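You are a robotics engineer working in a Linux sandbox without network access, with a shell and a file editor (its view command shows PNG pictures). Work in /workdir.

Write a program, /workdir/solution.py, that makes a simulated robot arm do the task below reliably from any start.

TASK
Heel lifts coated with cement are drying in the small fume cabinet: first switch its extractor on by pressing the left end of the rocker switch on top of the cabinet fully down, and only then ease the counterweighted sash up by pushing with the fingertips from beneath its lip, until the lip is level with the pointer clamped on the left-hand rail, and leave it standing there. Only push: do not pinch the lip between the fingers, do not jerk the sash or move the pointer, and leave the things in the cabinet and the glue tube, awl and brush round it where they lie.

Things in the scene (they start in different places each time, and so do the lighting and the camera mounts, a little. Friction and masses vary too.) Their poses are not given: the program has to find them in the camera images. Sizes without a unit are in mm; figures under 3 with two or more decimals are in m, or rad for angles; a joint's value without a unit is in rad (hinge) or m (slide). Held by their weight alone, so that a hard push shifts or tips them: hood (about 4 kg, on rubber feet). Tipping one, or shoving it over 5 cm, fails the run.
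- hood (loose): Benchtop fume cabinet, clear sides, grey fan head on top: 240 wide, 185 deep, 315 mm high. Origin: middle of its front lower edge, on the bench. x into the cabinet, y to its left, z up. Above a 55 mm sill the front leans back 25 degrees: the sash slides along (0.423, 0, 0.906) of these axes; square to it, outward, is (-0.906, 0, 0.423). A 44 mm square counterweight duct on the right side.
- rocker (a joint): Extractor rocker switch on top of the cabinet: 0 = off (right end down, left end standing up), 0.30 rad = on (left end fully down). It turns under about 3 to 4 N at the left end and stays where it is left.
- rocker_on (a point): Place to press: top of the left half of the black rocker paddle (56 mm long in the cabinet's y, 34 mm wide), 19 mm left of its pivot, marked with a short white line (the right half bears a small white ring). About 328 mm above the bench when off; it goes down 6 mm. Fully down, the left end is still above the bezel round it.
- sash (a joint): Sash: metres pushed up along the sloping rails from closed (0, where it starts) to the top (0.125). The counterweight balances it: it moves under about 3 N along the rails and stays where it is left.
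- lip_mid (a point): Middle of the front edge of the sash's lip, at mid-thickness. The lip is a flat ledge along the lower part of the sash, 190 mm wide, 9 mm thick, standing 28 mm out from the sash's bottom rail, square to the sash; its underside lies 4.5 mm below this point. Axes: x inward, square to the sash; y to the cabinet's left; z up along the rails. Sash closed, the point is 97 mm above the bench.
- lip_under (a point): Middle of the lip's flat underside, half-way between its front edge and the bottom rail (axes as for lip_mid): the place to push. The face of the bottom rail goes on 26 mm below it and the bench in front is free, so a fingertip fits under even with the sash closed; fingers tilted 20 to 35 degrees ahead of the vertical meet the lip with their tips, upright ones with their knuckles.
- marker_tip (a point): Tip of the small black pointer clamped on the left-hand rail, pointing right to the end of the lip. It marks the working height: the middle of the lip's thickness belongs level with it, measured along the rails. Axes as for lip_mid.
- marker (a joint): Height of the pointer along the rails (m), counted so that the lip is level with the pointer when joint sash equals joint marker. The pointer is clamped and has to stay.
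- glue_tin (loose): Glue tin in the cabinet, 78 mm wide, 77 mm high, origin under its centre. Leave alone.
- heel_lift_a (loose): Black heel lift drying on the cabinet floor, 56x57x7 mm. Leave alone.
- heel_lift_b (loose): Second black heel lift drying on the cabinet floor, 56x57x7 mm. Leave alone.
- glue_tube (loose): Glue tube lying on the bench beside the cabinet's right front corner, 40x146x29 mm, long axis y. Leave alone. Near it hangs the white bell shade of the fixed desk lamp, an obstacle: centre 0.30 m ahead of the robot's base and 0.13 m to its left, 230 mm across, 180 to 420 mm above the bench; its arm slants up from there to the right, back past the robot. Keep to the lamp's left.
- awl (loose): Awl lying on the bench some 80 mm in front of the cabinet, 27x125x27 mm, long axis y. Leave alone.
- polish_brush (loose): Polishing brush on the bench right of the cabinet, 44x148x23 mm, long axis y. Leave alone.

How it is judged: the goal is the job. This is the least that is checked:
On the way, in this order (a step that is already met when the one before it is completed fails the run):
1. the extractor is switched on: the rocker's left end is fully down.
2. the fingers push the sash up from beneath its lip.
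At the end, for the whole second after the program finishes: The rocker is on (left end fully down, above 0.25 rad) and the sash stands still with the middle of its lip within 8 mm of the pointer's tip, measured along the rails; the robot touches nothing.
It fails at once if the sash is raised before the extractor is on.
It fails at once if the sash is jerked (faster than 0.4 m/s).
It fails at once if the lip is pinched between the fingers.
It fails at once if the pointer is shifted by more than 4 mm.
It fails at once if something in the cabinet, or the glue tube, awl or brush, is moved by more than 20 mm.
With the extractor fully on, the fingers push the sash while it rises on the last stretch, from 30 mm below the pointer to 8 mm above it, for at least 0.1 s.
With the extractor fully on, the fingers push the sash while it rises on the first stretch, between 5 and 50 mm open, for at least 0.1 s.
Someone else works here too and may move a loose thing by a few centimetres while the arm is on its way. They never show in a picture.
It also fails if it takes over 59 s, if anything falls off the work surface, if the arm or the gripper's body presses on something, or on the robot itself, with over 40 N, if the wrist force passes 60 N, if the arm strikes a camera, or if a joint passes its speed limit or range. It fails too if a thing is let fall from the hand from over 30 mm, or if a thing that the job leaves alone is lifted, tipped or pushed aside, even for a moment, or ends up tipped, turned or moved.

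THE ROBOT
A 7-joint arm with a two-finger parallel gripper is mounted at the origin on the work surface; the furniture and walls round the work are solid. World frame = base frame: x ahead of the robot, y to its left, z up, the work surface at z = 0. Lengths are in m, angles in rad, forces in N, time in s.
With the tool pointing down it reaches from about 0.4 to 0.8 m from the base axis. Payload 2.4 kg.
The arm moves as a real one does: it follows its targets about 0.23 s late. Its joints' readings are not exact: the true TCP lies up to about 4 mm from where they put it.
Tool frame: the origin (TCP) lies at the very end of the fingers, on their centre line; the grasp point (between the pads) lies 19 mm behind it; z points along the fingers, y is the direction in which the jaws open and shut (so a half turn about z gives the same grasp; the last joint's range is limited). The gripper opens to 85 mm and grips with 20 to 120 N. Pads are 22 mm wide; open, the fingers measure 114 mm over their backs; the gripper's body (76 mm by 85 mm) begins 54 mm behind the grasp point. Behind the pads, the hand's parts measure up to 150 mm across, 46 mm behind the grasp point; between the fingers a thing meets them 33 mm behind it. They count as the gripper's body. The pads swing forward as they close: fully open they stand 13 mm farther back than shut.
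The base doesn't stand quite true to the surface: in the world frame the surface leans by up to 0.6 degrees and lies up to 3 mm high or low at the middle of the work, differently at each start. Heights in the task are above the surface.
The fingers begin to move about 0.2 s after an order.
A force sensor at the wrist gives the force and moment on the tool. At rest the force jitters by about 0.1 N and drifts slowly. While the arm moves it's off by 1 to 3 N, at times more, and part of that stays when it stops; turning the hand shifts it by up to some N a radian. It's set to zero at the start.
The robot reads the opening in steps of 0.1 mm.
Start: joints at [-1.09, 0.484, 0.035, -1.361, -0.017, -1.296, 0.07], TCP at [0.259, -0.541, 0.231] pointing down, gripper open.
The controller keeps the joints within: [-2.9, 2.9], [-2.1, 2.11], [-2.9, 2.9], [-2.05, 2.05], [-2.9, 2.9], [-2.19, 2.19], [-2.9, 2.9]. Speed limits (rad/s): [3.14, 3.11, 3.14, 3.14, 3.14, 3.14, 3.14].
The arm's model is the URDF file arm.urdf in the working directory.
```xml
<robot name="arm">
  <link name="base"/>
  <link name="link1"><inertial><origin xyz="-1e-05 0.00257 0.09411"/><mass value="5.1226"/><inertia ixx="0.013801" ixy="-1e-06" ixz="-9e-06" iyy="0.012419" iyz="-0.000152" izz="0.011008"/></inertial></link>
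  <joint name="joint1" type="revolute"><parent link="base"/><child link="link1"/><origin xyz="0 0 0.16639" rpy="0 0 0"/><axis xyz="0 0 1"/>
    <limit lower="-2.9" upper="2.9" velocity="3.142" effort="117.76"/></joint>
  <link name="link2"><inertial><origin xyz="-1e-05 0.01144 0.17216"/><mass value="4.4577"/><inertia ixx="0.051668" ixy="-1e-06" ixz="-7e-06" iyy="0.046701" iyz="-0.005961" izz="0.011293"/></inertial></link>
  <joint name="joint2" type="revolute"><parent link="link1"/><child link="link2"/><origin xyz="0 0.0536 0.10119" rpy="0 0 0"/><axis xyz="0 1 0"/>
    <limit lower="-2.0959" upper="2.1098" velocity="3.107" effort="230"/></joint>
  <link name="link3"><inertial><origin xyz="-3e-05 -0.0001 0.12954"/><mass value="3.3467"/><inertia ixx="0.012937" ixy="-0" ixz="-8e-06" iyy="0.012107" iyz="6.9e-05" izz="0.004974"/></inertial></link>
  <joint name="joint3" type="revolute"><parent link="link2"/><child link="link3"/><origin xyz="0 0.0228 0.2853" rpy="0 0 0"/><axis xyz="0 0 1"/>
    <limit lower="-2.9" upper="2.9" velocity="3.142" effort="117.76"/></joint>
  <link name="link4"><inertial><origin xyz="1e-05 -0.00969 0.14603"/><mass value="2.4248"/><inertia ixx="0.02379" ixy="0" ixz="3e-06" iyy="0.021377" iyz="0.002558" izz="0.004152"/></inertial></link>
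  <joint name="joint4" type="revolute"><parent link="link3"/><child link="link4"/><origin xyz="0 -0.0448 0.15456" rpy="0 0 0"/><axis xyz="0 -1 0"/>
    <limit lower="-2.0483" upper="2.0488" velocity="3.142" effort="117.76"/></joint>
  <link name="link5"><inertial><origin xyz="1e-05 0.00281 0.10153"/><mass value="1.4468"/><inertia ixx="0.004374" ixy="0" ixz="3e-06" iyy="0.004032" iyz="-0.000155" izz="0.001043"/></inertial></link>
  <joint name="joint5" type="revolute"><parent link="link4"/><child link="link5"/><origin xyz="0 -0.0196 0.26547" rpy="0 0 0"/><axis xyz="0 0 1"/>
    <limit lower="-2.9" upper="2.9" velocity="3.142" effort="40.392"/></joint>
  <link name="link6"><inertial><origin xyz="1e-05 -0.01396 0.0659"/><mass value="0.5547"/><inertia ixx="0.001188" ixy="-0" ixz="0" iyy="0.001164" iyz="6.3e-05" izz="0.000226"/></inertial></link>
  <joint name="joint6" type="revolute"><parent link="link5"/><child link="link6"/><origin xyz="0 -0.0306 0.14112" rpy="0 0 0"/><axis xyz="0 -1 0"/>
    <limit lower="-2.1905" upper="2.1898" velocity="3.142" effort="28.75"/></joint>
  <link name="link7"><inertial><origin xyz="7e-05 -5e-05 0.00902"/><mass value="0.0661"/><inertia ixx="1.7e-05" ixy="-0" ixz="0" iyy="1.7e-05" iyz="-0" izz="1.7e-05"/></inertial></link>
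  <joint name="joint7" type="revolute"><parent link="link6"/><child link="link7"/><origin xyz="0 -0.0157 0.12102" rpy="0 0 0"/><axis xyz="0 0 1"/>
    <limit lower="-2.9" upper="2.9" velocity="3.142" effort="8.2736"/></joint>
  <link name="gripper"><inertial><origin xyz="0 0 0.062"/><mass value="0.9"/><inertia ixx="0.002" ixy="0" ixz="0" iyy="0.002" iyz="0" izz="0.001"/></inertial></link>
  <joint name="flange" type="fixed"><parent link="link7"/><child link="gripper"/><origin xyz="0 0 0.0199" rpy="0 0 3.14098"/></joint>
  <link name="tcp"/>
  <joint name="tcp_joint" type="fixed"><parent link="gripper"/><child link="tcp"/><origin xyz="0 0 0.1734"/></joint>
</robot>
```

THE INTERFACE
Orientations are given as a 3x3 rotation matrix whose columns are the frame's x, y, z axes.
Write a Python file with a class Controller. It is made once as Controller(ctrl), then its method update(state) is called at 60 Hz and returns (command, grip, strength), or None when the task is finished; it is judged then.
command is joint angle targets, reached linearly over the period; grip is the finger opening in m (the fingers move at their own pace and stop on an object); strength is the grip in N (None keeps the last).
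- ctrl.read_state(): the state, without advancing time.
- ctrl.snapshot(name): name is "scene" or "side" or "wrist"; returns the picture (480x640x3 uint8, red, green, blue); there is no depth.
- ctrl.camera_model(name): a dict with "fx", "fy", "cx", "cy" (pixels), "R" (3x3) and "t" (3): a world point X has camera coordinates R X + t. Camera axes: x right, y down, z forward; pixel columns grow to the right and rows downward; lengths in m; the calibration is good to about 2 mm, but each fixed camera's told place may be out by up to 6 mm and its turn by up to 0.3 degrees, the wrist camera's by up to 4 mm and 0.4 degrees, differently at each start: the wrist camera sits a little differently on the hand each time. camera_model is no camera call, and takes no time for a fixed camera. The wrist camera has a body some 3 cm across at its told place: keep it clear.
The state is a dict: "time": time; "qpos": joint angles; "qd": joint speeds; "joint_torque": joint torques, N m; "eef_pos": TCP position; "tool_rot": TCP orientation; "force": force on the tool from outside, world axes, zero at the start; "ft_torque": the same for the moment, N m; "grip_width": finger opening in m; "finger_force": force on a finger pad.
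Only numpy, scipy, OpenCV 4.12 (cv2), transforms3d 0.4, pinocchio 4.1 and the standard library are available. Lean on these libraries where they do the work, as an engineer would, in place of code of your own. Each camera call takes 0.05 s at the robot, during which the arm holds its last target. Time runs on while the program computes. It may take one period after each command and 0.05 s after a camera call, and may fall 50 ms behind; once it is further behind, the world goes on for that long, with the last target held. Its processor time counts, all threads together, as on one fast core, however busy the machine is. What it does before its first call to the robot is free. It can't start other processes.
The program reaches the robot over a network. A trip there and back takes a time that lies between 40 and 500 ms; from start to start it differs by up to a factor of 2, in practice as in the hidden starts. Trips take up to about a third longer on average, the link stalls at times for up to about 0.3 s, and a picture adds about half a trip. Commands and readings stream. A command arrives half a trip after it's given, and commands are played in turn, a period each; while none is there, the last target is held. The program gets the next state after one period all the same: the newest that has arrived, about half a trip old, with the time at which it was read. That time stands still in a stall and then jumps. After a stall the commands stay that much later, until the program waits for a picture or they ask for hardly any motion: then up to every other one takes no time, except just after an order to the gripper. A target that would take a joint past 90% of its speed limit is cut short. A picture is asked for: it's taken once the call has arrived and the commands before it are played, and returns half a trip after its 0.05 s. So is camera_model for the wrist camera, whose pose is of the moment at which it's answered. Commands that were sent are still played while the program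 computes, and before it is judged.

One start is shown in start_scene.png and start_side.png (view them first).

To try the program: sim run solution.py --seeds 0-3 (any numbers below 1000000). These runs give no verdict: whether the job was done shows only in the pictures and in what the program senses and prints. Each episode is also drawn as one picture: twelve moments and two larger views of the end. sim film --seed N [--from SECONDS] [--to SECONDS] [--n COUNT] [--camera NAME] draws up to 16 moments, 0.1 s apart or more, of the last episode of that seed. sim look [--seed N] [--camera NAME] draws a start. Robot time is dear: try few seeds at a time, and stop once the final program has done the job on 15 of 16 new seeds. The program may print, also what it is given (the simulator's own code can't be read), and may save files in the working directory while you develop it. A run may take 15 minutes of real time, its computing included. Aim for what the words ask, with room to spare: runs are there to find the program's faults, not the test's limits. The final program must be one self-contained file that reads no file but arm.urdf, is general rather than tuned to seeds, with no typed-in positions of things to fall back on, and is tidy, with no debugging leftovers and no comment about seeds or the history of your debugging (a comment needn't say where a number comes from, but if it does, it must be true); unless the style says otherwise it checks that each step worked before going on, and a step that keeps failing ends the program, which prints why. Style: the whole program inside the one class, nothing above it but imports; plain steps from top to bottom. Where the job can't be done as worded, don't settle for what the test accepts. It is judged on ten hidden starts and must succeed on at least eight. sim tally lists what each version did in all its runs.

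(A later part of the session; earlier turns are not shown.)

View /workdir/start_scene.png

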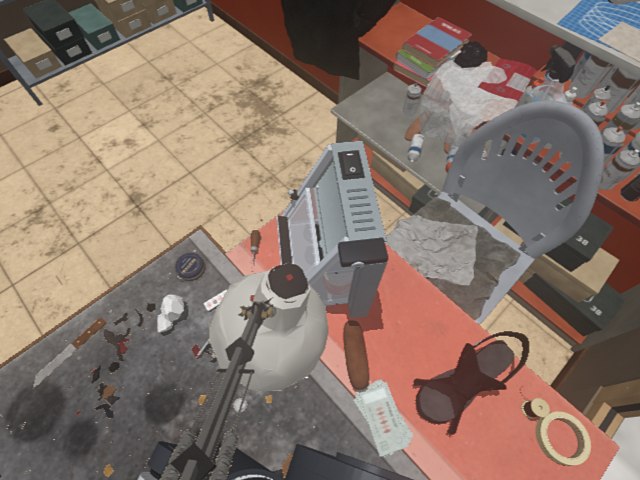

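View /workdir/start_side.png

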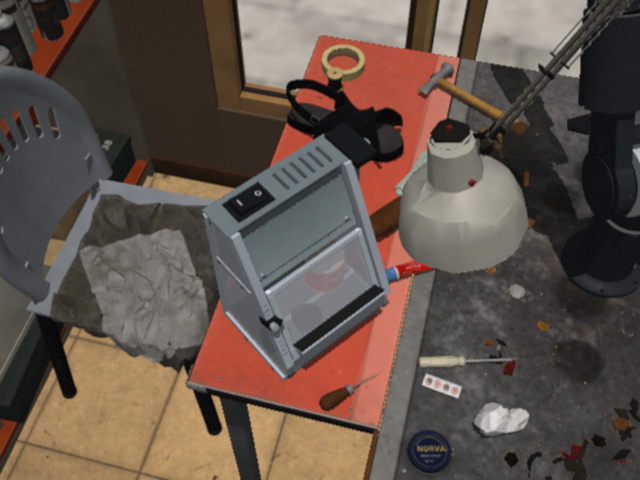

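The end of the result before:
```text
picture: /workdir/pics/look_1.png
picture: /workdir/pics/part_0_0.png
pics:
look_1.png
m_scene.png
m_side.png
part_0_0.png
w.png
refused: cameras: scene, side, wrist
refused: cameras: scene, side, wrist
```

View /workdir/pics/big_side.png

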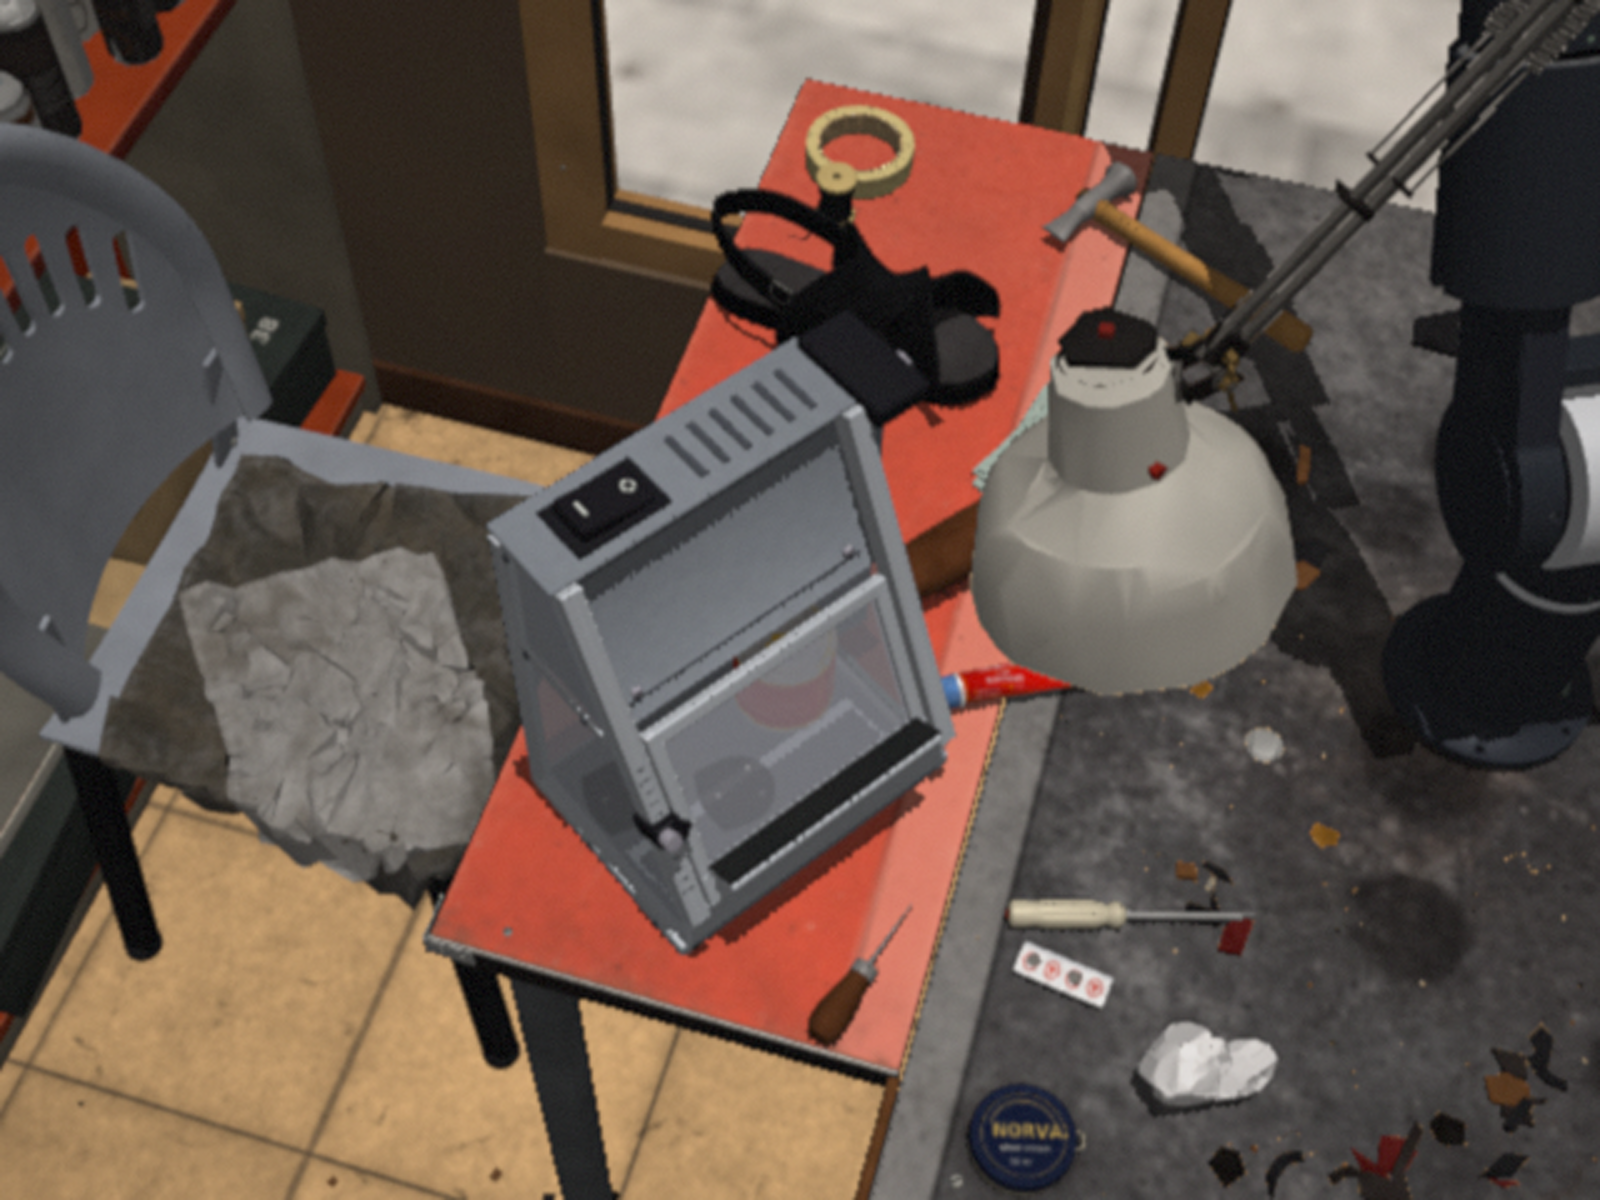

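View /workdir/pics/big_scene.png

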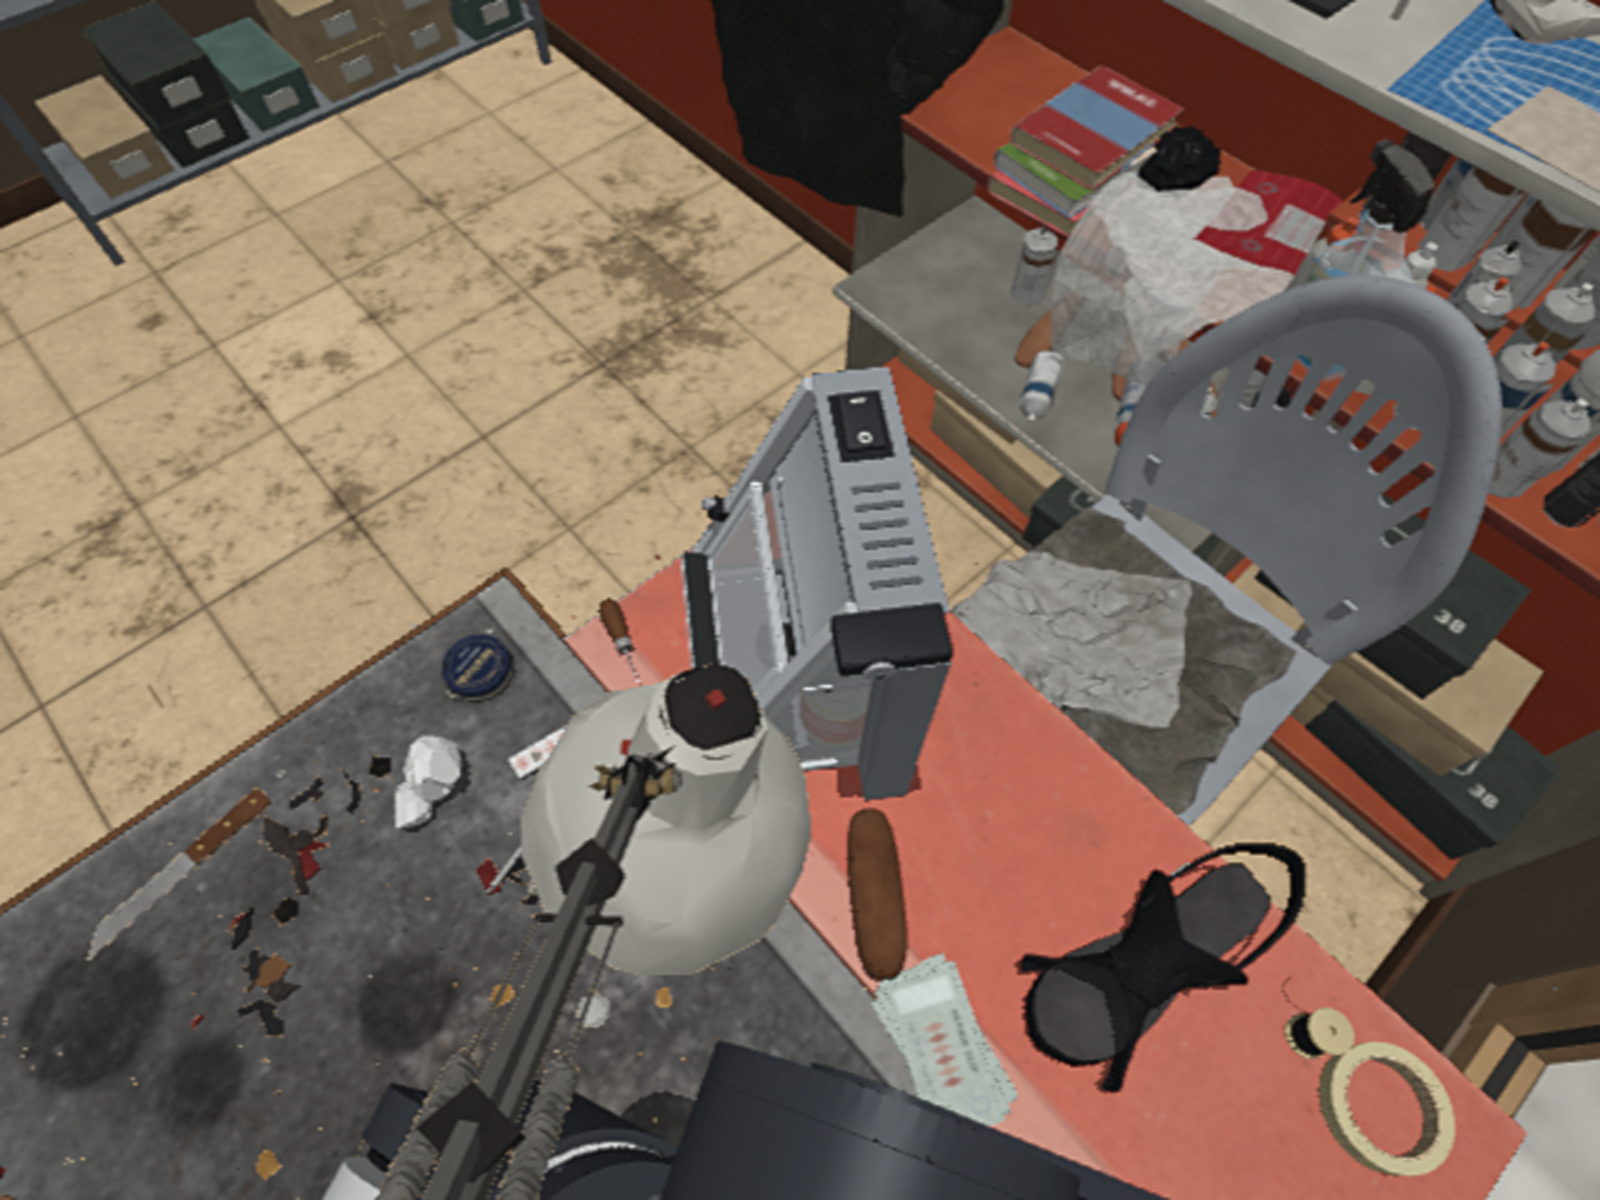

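```bash
cd /workdir; cat > dev/common.py <<'E'
import pickle,glob,cv2,numpy as np
np.set_printoptions(precision=4,suppress=True,linewidth=160)
def load(p): return [pickle.load(open(f,'rb')) for f in sorted(glob.glob(p))]
def ray(m,uv):
    d=m['R'].T@np.array([(uv[0]-m['cx'])/m['fx'],(uv[1]-m['cy'])/m['fy'],1.]);return -m['R'].T@m['t'],d/np.linalg.norm(d)
def tri(*obs):
    A=np.zeros((3,3));b=np.zeros(3)
    for m,uv in obs:
        o,d=ray(m,uv);P=np.eye(3)-np.outer(d,d);A+=P;b+=P@o
    X=np.linalg.solve(A,b)
    return X,[round(float(np.linalg.norm(proj(m,X)-uv)),1) for m,uv in obs]
def proj(m,X):
    c=np.asarray(X)@m['R'].T+m['t'];return np.stack([m['fx']*c[...,0]/c[...,2]+m['cx'],m['fy']*c[...,1]/c[...,2]+m['cy']],-1)
def onz(m,uv,z):
    o,d=ray(m,uv);return o+d*(z-o[2])/d[2]
E
cat > dev/t1.py <<'E'
from common import *
d=load('data/p0*')[0];S=d['side'][1];C=d['scene'][1]
f=lambda p:(np.array(p)+.5)/2.5-.5
for n,a,b in [('lampred',(1106,328),(715,698)),('lampjoint',(1215,350),(637,772)),('clamp',(1355,200),(590,873)),('line',(581,508),(857,401)),('ring',(627,485),(865,437)),('knob',(668,840),(708,502)),('lipL front',(730,884),(685,555)),('topBL',(490,525),(888,369))]:
    print(n,*tri((S,f(a)),(C,f(b))))
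# lamp arm as the meeting of two planes
def plane(m,a,b):
    o,d1=ray(m,f(a));_,d2=ray(m,f(b));n=np.cross(d1,d2);return n/np.linalg.norm(n),o
n1,o1=plane(S,(1230,335),(1560,10));n2,o2=plane(C,(630,790),(440,1190))
for uv in [(630,790),(590,873),(530,1000),(470,1130),(440,1190)]:
    o,dd=ray(C,f(uv));print(uv,o+dd*((o1-o)@n1)/(dd@n1))
for uv in [(1230,335),(1560,10)]:
    o,dd=ray(S,f(uv));print(uv,o+dd*((o2-o)@n2)/(dd@n2))
for p in [(685,950),(945,765),(428,940),(897,1075),(808,80)]: print(p,onz(S,f(p),0))
import pinocchio as pin
M=pin.buildModelFromUrdf('arm.urdf');Dd=M.createData();pin.framesForwardKinematics(M,Dd,d['state']['qpos'])
for i in range(1,8):print(i,Dd.oMi[i].translation)
E
PYTHONPATH=dev python dev/t1.py; cat arm.urdf | head -5
```

View /workdir/pics/part_0_0.png

View /workdir/pics/look_1.png

```text
<robot name="arm">
  <link name="base"/>
  <link name="link1"><inertial><origin xyz="-1e-05 0.00257 0.09411"/><mass value="5.1226"/><inertia ixx="0.013801" ixy="-1e-06" ixz="-9e-06" iyy="0.012419" iyz="-0.000152" izz="0.011008"/></inertial></link>
  <joint name="joint1" type="revolute"><parent link="base"/><child link="link1"/><origin xyz="0 0 0.16639" rpy="0 0 0"/><axis xyz="0 0 1"/>
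    <limit lower="-2.9" upper="2.9" velocity="3.142" effort="117.76"/></joint>
Traceback (most recent call last):
  File "/workdir/dev/t1.py", line 1, in <module>
    from common import *
  File "/workdir/dev/common.py", line 1, in <module>
    import pickle,glob,cv2,numpy as np
ModuleNotFoundError: No module named 'cv2'
```

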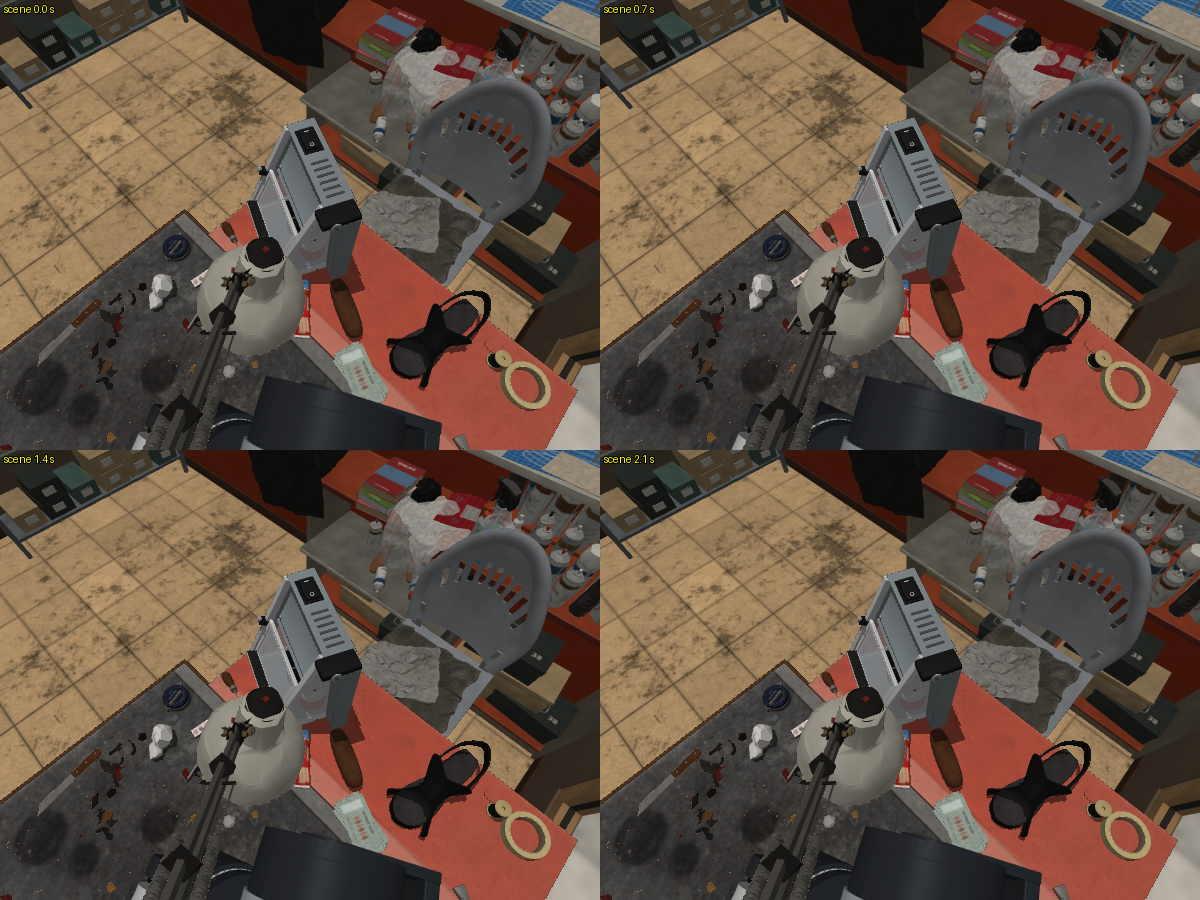

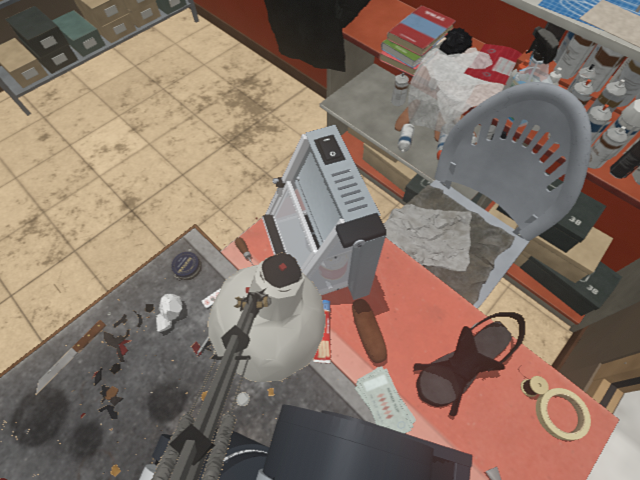

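```bash
cd /workdir; python dev/t1.py
```

```text
lampred [0.3356 0.1101 0.4128] [0.5, 0.5]
lampjoint [0.2713 0.1051 0.4096] [0.7, 0.7]
clamp [0.2156 0.0488 0.4954] [0.6, 0.7]
line [0.6184 0.273  0.3299] [1.3, 0.9]
ring [0.5994 0.2436 0.3245] [0.9, 0.7]
knob [0.5334 0.3845 0.1462] [0.7, 0.5]
lipL front [0.4936 0.3786 0.0945] [0.7, 0.5]
topBL [0.6737 0.2909 0.3148] [0.8, 0.5]
(630, 790) [0.2618 0.0955 0.4197]
(590, 873) [0.2167 0.0531 0.4816]
(530, 1000) [0.1701 0.009  0.5451]
(470, 1130) [ 0.1381 -0.0216  0.5883]
(440, 1190) [ 0.1264 -0.0324  0.6048]
(1230, 335) [0.2639 0.0975 0.4167]
(1560, 10) [ 0.1355 -0.0237  0.5923]
(685, 950) [0.5255 0.3924 0.    ]
(945, 765) [0.3844 0.1916 0.    ]
(428, 940) [0.7035 0.4378 0.    ]
(897, 1075) [0.3575 0.4388 0.    ]
(808, 80) [ 0.6994 -0.5241  0.    ]
1 [0.     0.     0.1664]
2 [0.0475 0.0248 0.2676]
3 [ 0.1292 -0.0825  0.52  ]
4 [ 0.1234 -0.1683  0.6561]
5 [ 0.2325 -0.4001  0.5838]
6 [ 0.273  -0.5333  0.5455]
7 [ 0.2593 -0.5411  0.4245]
```

```bash
cd /workdir; cat > dev/t2.py <<'E'
from common import *
import pinocchio as pin
M=pin.buildModelFromUrdf('arm.urdf');Dd=M.createData()
q0=np.array([-1.09, 0.484, 0.035, -1.361, -0.017, -1.296, 0.07])
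for q5,q6,q7 in [(0,-2.1,1.57),(0.8,-2.1,1.57),(-0.8,-2.1,1.57),(1.5,-2.1,1.57),(-1.5,-2.1,1.57),(2.2,-2.1,1.57),(-2.2,-2.1,1.57)]:
    q=q0.copy();q[4:]=q5,q6,q7
    pin.framesForwardKinematics(M,Dd,q);T=Dd.oMf[M.getFrameId('tcp')];print(q5,T.translation,T.rotation[:,2],T.rotation[:,0])
d=load('data/p0*')[0];S=d['side'][1];W=d['wrist'][1]
f=lambda p:(np.array(p)+.5)/2.5-.5
for z in (-.7,-.8,-.9):print(onz(S,f((380,405)),z),onz(S,f((640,460)),z),onz(W,(560,240),z))
E
python dev/t2.py
```

```text
0 [ 0.1515 -0.3418  0.3269] [-0.3425  0.6329 -0.6943] [-0.8713 -0.4905 -0.0173]
0.8 [ 0.3392 -0.2516  0.3775] [ 0.2284  0.8723 -0.4323] [-0.6916 -0.1671 -0.7027]
-0.8 [ 0.0078 -0.4584  0.4351] [-0.8512  0.2659 -0.4524] [-0.522  -0.517   0.6784]
1.5 [ 0.4494 -0.2384  0.5302] [0.5034 0.8592 0.0918] [-0.179   0.2076 -0.9617]
-1.5 [-0.0115 -0.5259  0.6103] [-0.9978  0.0159  0.0638] [ 0.0568 -0.2789  0.9586]
2.2 [ 0.4536 -0.2942  0.7105] [0.4288 0.6407 0.6369] [ 0.4181  0.4842 -0.7686]
-2.2 [ 0.08   -0.5273  0.7754] [-0.788  -0.0428  0.6142] [0.6092 0.0899 0.7879]
[ 1.2825 -0.5357 -0.7   ] [ 0.9215 -0.547  -0.7   ] [-0.4331 -0.586  -0.7   ]
[ 1.3322 -0.6101 -0.8   ] [ 0.9529 -0.622  -0.8   ] [-0.5004 -0.5843 -0.8   ]
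[ 1.3818 -0.6846 -0.9   ] [ 0.9843 -0.6971 -0.9   ] [-0.5677 -0.5827 -0.9   ]
```

```bash
cd /workdir; cat > dev/base.py <<'E'
import numpy as np, cv2, pickle, time, os
import pinocchio as pin
class Base:
    def __init__(s, ctrl):
        s.c=ctrl; s.st=ctrl.read_state(); s.q=s.st['qpos'].copy(); s.g=0.085; s.shots=[]; s.log=[]
        s.gen=s.run()
    def update(s,st):
        s.st=st; s.log.append((st,s.q.copy()))
        try: next(s.gen)
        except StopIteration:
            pickle.dump(dict(shots=s.shots,log=s.log),open('data/%s_%d.pkl'%(s.tag,time.time()*1000),'wb')); return None
        return s.q.copy(),s.g,40
    def move(s,q,v=0.8):
        q=np.array(q,float);q0=s.q.copy();n=int(max(0.4,1.5*np.abs(q-q0).max()/v)*60)
        for i in range(1,n+1):
            u=i/n;s.q=q0+(q-q0)*u*u*(3-2*u);yield
    def wait(s,t):
        for i in range(int(t*60)): yield
    def shot(s,*names):
        yield from s.wait(0.5)
        for n in names:
            im=s.c.snapshot(n);m=s.c.camera_model(n);s.shots.append((n,im,m,s.c.read_state()))
E
cat dev/base.py > dev/probe1.py; cat >> dev/probe1.py <<'E'
class Controller(Base):
    tag='p1'
    def run(s):
        yield from s.shot('scene','side')
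        q=s.q.copy();q[5]=-1.9;q[2]=0.3
        yield from s.move(q)
        q[2]=0.6
        yield from s.move(q)
        s.g=0.085
        for q5,q6,q7 in [(0,-2.1,1.57),(0,-2.1,0),(0.8,-2.1,0),(1.5,-2.1,0),(2.2,-2.1,0),(1.5,-2.1,1.57),(0.8,-2.1,1.57),(-0.8,-2.1,1.57),(-1.4,-2.1,1.57),(-2.0,-2.1,1.57),(-2.0,-2.1,0),(-1.4,-2.1,0),(-1.4,-1.4,0),(-1.4,-2.1,-1.57),(-2.0,-2.1,-1.57),(-.8,-2.1,-1.57)]:
            q[4:]=q5,q6,q7
            yield from s.move(q,1.4)
            yield from s.shot('wrist')
        yield from s.shot('scene','side')
E
cat > dev/t3.py <<'E'
from common import *
import pinocchio as pin
M=pin.buildModelFromUrdf('arm.urdf');Dd=M.createData()
q0=np.array([-1.09, 0.484, 0.6, -1.361, -0.017, -1.296, 0.07])
for q5,q6,q7 in [(0,-2.1,1.57),(0.8,-2.1,1.57),(-0.8,-2.1,1.57),(1.5,-2.1,1.57),(-1.4,-2.1,1.57),(-1.4,-1.4,1.57),(2.2,-2.1,1.57),(-2.,-2.1,1.57)]:
    q=q0.copy();q[4:]=q5,q6,q7
    pin.framesForwardKinematics(M,Dd,q);T=Dd.oMf[M.getFrameId('tcp')];print(q5,Dd.oMi[6].translation,T.translation,T.rotation[:,2],T.rotation[:,0])
E
python dev/t3.py
```

```text
0 [ 0.4665 -0.4132  0.5542] [ 0.3117 -0.2648  0.3238] [-0.4676  0.5131 -0.7198] [-0.4996 -0.8252 -0.2636]
0.8 [ 0.4704 -0.3984  0.5359] [ 0.4179 -0.1086  0.4251] [-0.1482  0.9393 -0.3095] [-0.3732 -0.3429 -0.862 ]
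-0.8 [ 0.4719 -0.4126  0.5774] [ 0.2254 -0.4511  0.3856] [-0.7682 -0.0822 -0.6349] [-0.3223 -0.8072  0.4945]
1.5 [ 0.4796 -0.3798  0.5328] [ 0.4761 -0.0726  0.601 ] [-0.0078  0.9642  0.2651] [-0.0698  0.2639 -0.962 ]
-1.4 [ 0.4803 -0.402   0.5894] [ 0.2068 -0.5412  0.5198] [-0.8678 -0.42   -0.2657] [-0.0491 -0.4596  0.8868]
-1.4 [ 0.4803 -0.402   0.5894] [ 0.371  -0.6687  0.4631] [-0.3452 -0.8258 -0.4461] [-0.0484 -0.459   0.8871]
2.2 [ 0.49   -0.3651  0.5436] [ 0.4724 -0.1504  0.773 ] [-0.0691  0.6458  0.7604] [ 0.267   0.7463 -0.6097]
-2.0 [ 0.4892 -0.3864  0.5919] [ 0.2363 -0.552   0.6794] [-0.8167 -0.5292  0.2301] [0.2417 0.0483 0.9692]
```

```bash
cd /workdir; cat dev/base.py > dev/probe1.py; cat >> dev/probe1.py <<'E'
class Controller(Base):
    tag='p1'
    def run(s):
        yield from s.shot('scene','side')
        q=s.q.copy();q[5]=-1.9;q[2]=0.3
        yield from s.move(q)
        q[2]=0.6
        yield from s.move(q)
        for q3,q5,q6,q7 in [(.6,0,-2.1,1.57),(.6,0,-2.1,0),(.6,0.8,-2.1,0),(.6,1.5,-2.1,0),(.6,1.5,-2.1,1.57),(.6,0.8,-2.1,1.57),(.6,0,-2.1,1.57),(1,-0.8,-2.1,1.57),(1,-1.4,-2.1,1.57),(1,-2.0,-2.1,1.57),(1,-2.0,-2.1,0),(1,-1.4,-2.1,0),(1,-1.4,-2.1,-1.57),(1,-2.0,-2.1,-1.57),(1,-.8,-2.1,-1.57)]:
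            q[2]=q3;q[4:]=q5,q6,q7
            yield from s.move(q,1.4)
            yield from s.shot('wrist')
        yield from s.shot('scene','side')
E
sim run dev/probe1.py --seeds 0; cat > dev/sheet.py <<'E'
from common import *
import sys
d=load('data/%s_*'%sys.argv[1])[-1]
idx=[int(a) for a in sys.argv[3:]] or range(len(d['shots']))
ims=[]
for i in idx:
    im=d['shots'][i][1][:,:,::-1].copy();cv2.putText(im,str(i),(5,25),0,1,(0,255,255),2);ims.append(im)
c=int(sys.argv[2])
while len(ims)%c: ims.append(0*ims[0])
cv2.imwrite('pics/sheet.png',np.vstack([np.hstack(ims[i:i+c]) for i in range(0,len(ims),c)]))
E
python dev/sheet.py p1 4
```

View /workdir/pics/sheet.png

```text
seed 0: ran (34.9 s, 0.05 s of it while the program computed)
  peaks (forces smoothed over 0.04 s; joint_speed as a share of its limit): {'wrist_N': 0.95, 'joint_speed': 0.43}
seed 0 drawn, picture: /workdir/pics/film_9_0.png
1 run
```

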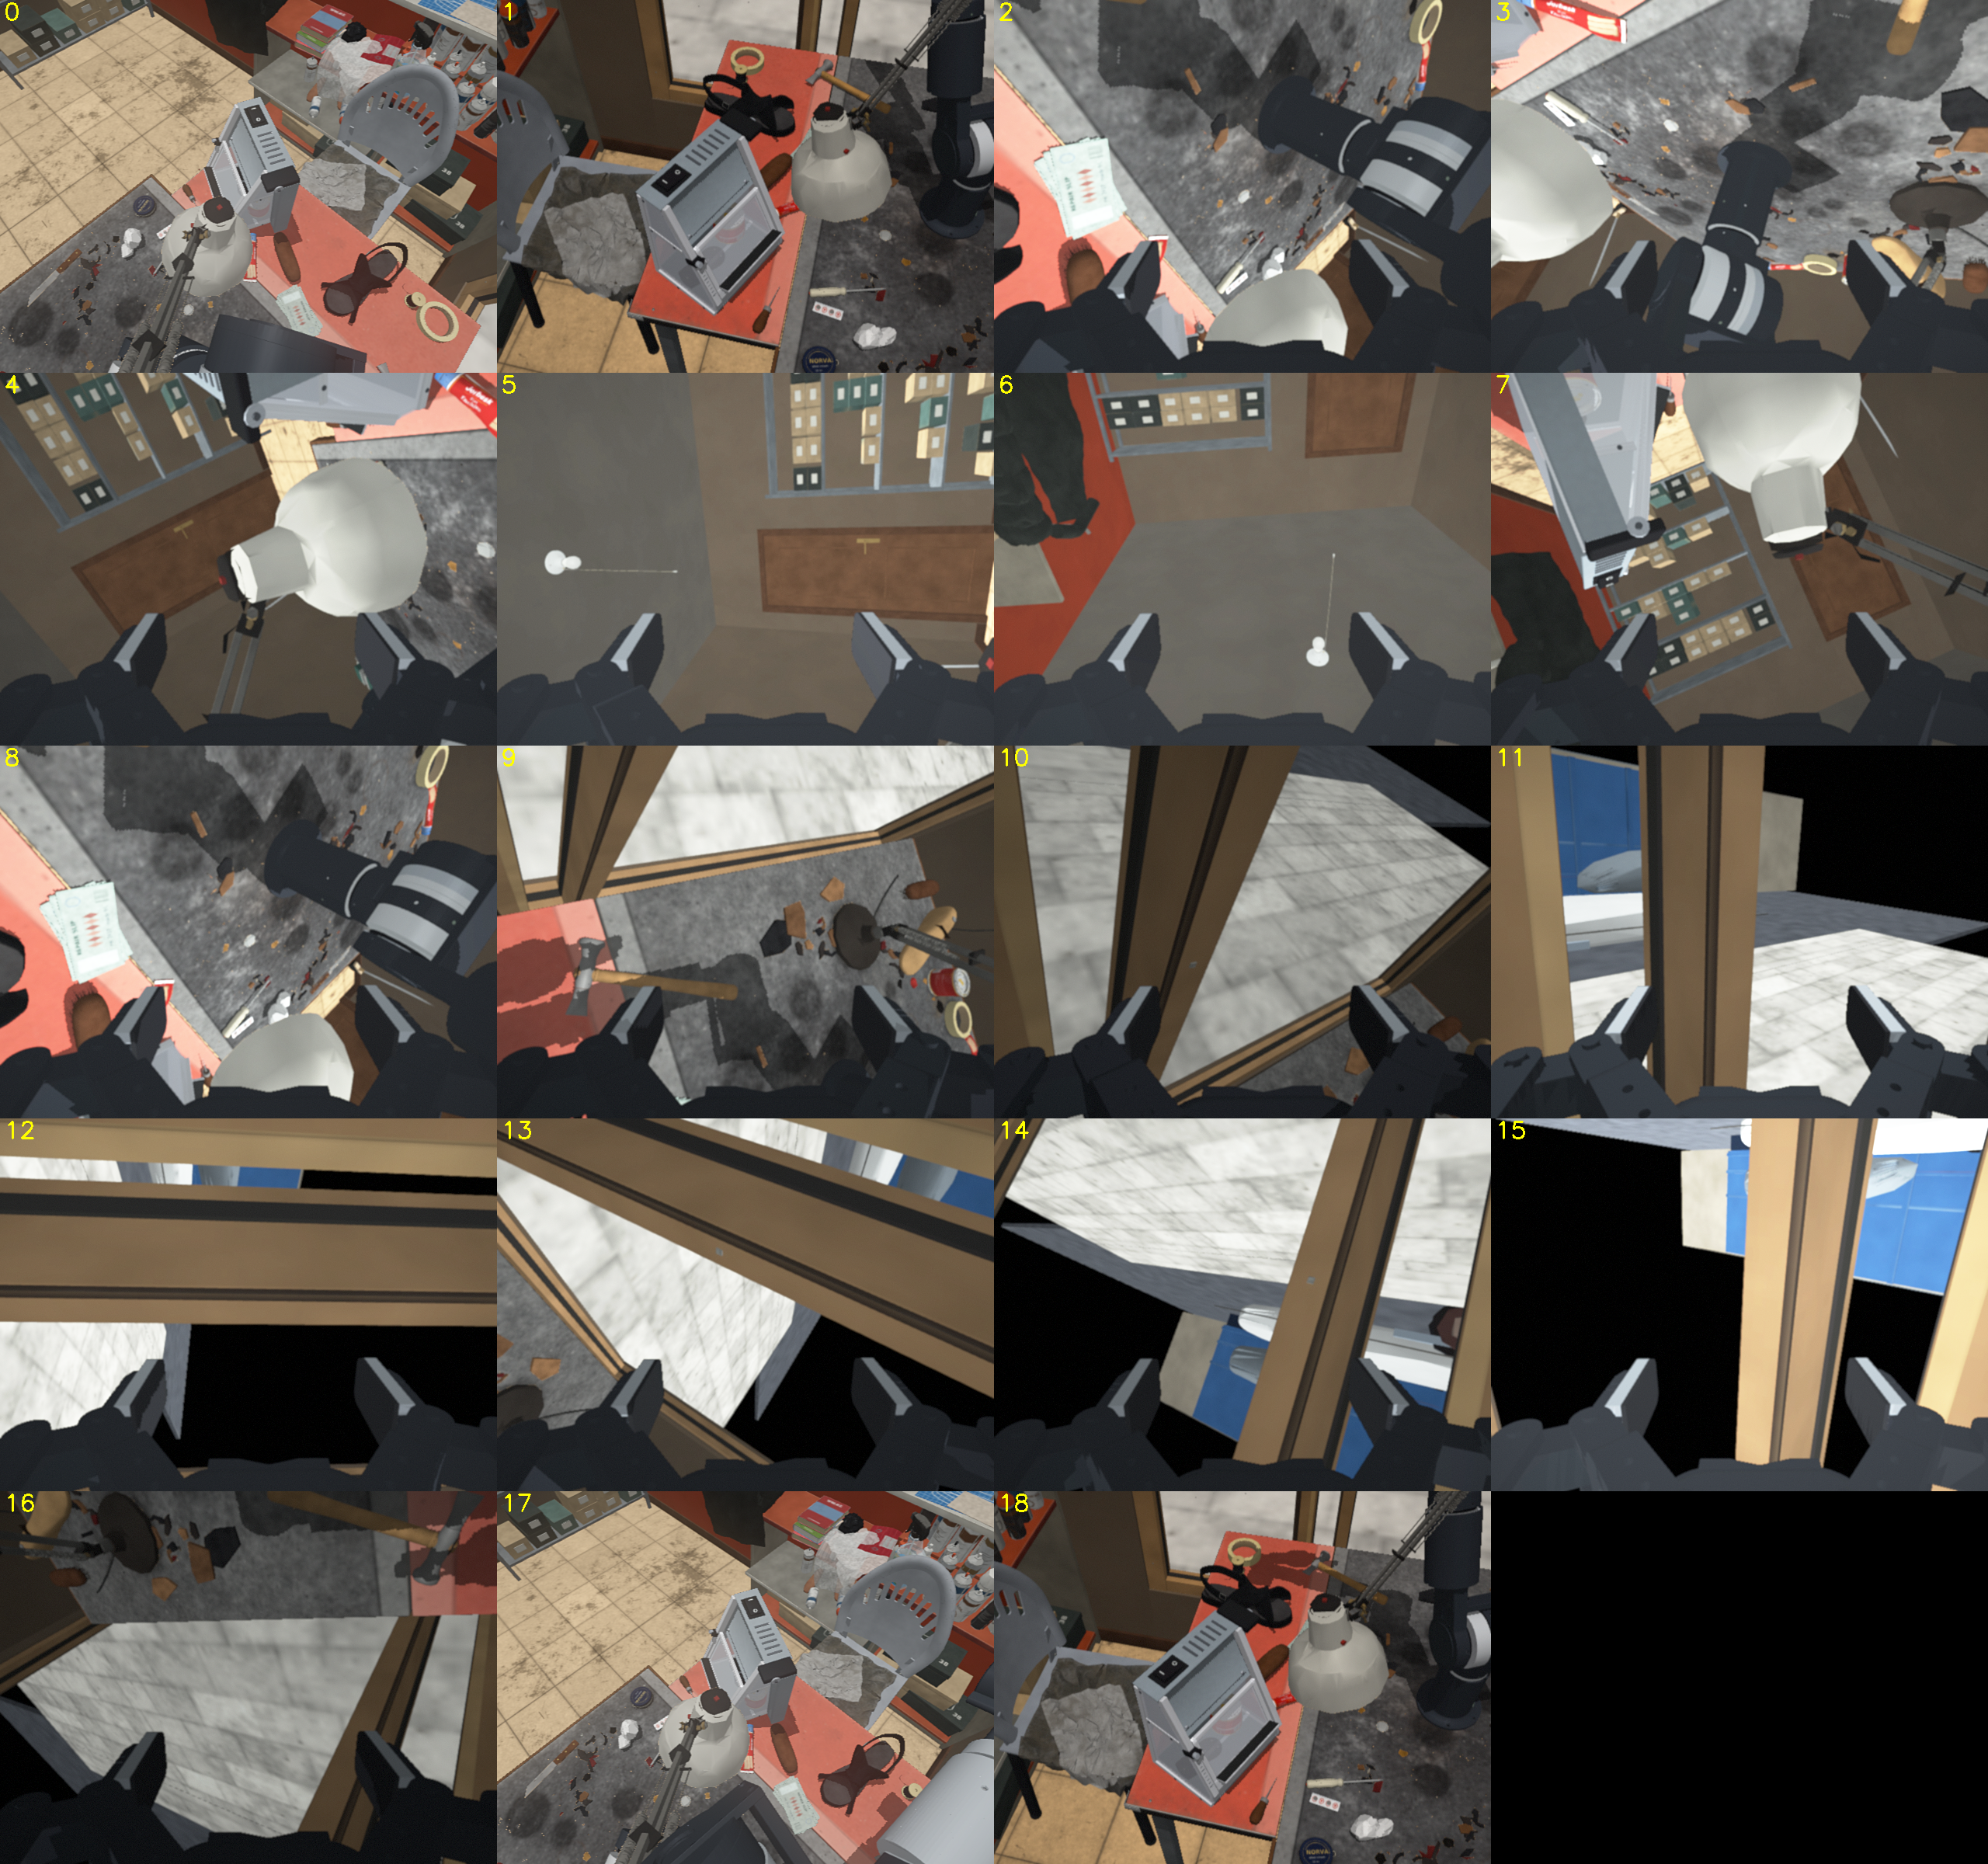

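```bash
cd /workdir; cat > dev/t3.py <<'E'
from common import *
import pinocchio as pin
M=pin.buildModelFromUrdf('arm.urdf');Dd=M.createData()
Q=[[-1.09,.484,.035,-1.361,0,-1.296,.07],[-1.09,.484,.6,-1.361,0,-1.9,.07],[-.7,.9,.1,-.8,0,-2.1,0],[-.55,1.15,0,-.1,0,-2.1,0],[-.55,1.25,0,.45,1.5,-2.1,0],[-.55,1.25,0,.45,2.85,-2.1,0],[-.55,1.25,0,.45,2.85,-2.1,1.57],[-.55,1.25,-.8,.7,2.85,-2.1,0],[-.55,1.25,-.8,.7,2.85,-2.1,1.57],[-.55,1.25,0,1.0,2.85,-2.1,0],[-.55,1.25,0,1.0,2.85,-2.1,1.57]]
for q in Q:
    q=np.array(q,float)
    pin.framesForwardKinematics(M,Dd,q);T=Dd.oMf[M.getFrameId('tcp')];print(Dd.oMi[4].translation,Dd.oMi[6].translation,T.translation,T.rotation[:,2],T.rotation[:,0])
d=load('data/p1*')[-1]['shots'];k=2560/1988
for i,p in [(9,(857-497,937-745.6)),(3,(1937-1491,200))]: print(onz(d[i][2],np.array(p)*k,0.02))
E
python dev/t3.py
```

```text
[ 0.1233 -0.1681  0.6562] [ 0.2728 -0.5331  0.5454] [ 0.2637 -0.5385  0.2309] [ 0.0146  0.0072 -0.9999] [ 0.4281 -0.9037 -0.0003]
[ 0.14   -0.1831  0.6451] [ 0.4665 -0.4132  0.5542] [ 0.3601 -0.2829  0.2882] [-0.3136  0.4557 -0.8331] [ 0.7702 -0.3911 -0.5038]
[ 0.2862 -0.1994  0.5375] [ 0.5828 -0.4765  0.4823] [ 0.4311 -0.3593  0.2328] [-0.4532  0.4129 -0.79  ] [ 0.6655 -0.433  -0.608 ]
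[ 0.3588 -0.1829  0.4473] [ 0.6615 -0.4274  0.5755] [ 0.5979 -0.4068  0.2679] [-0.1764  0.1081 -0.9784] [ 0.8344 -0.5109 -0.2069]
[ 0.3724 -0.1912  0.4063] [ 0.6278 -0.3734  0.6677] [ 0.6923 -0.0968  0.5321] [ 0.1776  0.9011 -0.3955] [0.812  0.0929 0.5762]
[ 0.3724 -0.1912  0.4063] [ 0.6313 -0.3386  0.6832] [ 0.4312 -0.1068  0.7559] [-0.6701  0.7019  0.2414] [ 0.3162 -0.0243  0.9484]
[ 0.3724 -0.1912  0.4063] [ 0.6313 -0.3386  0.6832] [ 0.4312 -0.1068  0.7559] [-0.6701  0.7019  0.2414] [ 0.6718  0.7118 -0.2049]
[ 0.3708 -0.1744  0.4368] [ 0.6803 -0.1414  0.6987] [0.5183 0.1122 0.6068] [-0.5474  0.7969 -0.2556] [0.5363 0.5685 0.6238]
[ 0.3708 -0.1744  0.4368] [ 0.6803 -0.1414  0.6987] [0.5183 0.1122 0.6068] [-0.5474  0.7969 -0.2556] [ 0.6428  0.2049 -0.7381]
[ 0.3724 -0.1912  0.4063] [ 0.4705 -0.24    0.7981] [ 0.2747 -0.0108  0.7075] [-0.6597  0.6955 -0.2846] [-0.1419  0.2566  0.956 ]
[ 0.3724 -0.1912  0.4063] [ 0.4705 -0.24    0.7981] [ 0.2747 -0.0108  0.7075] [-0.6597  0.6955 -0.2846] [ 0.7379  0.6713 -0.0698]
[-0.1576 -0.3083  0.02  ]
[-0.1433 -0.3184  0.02  ]
```

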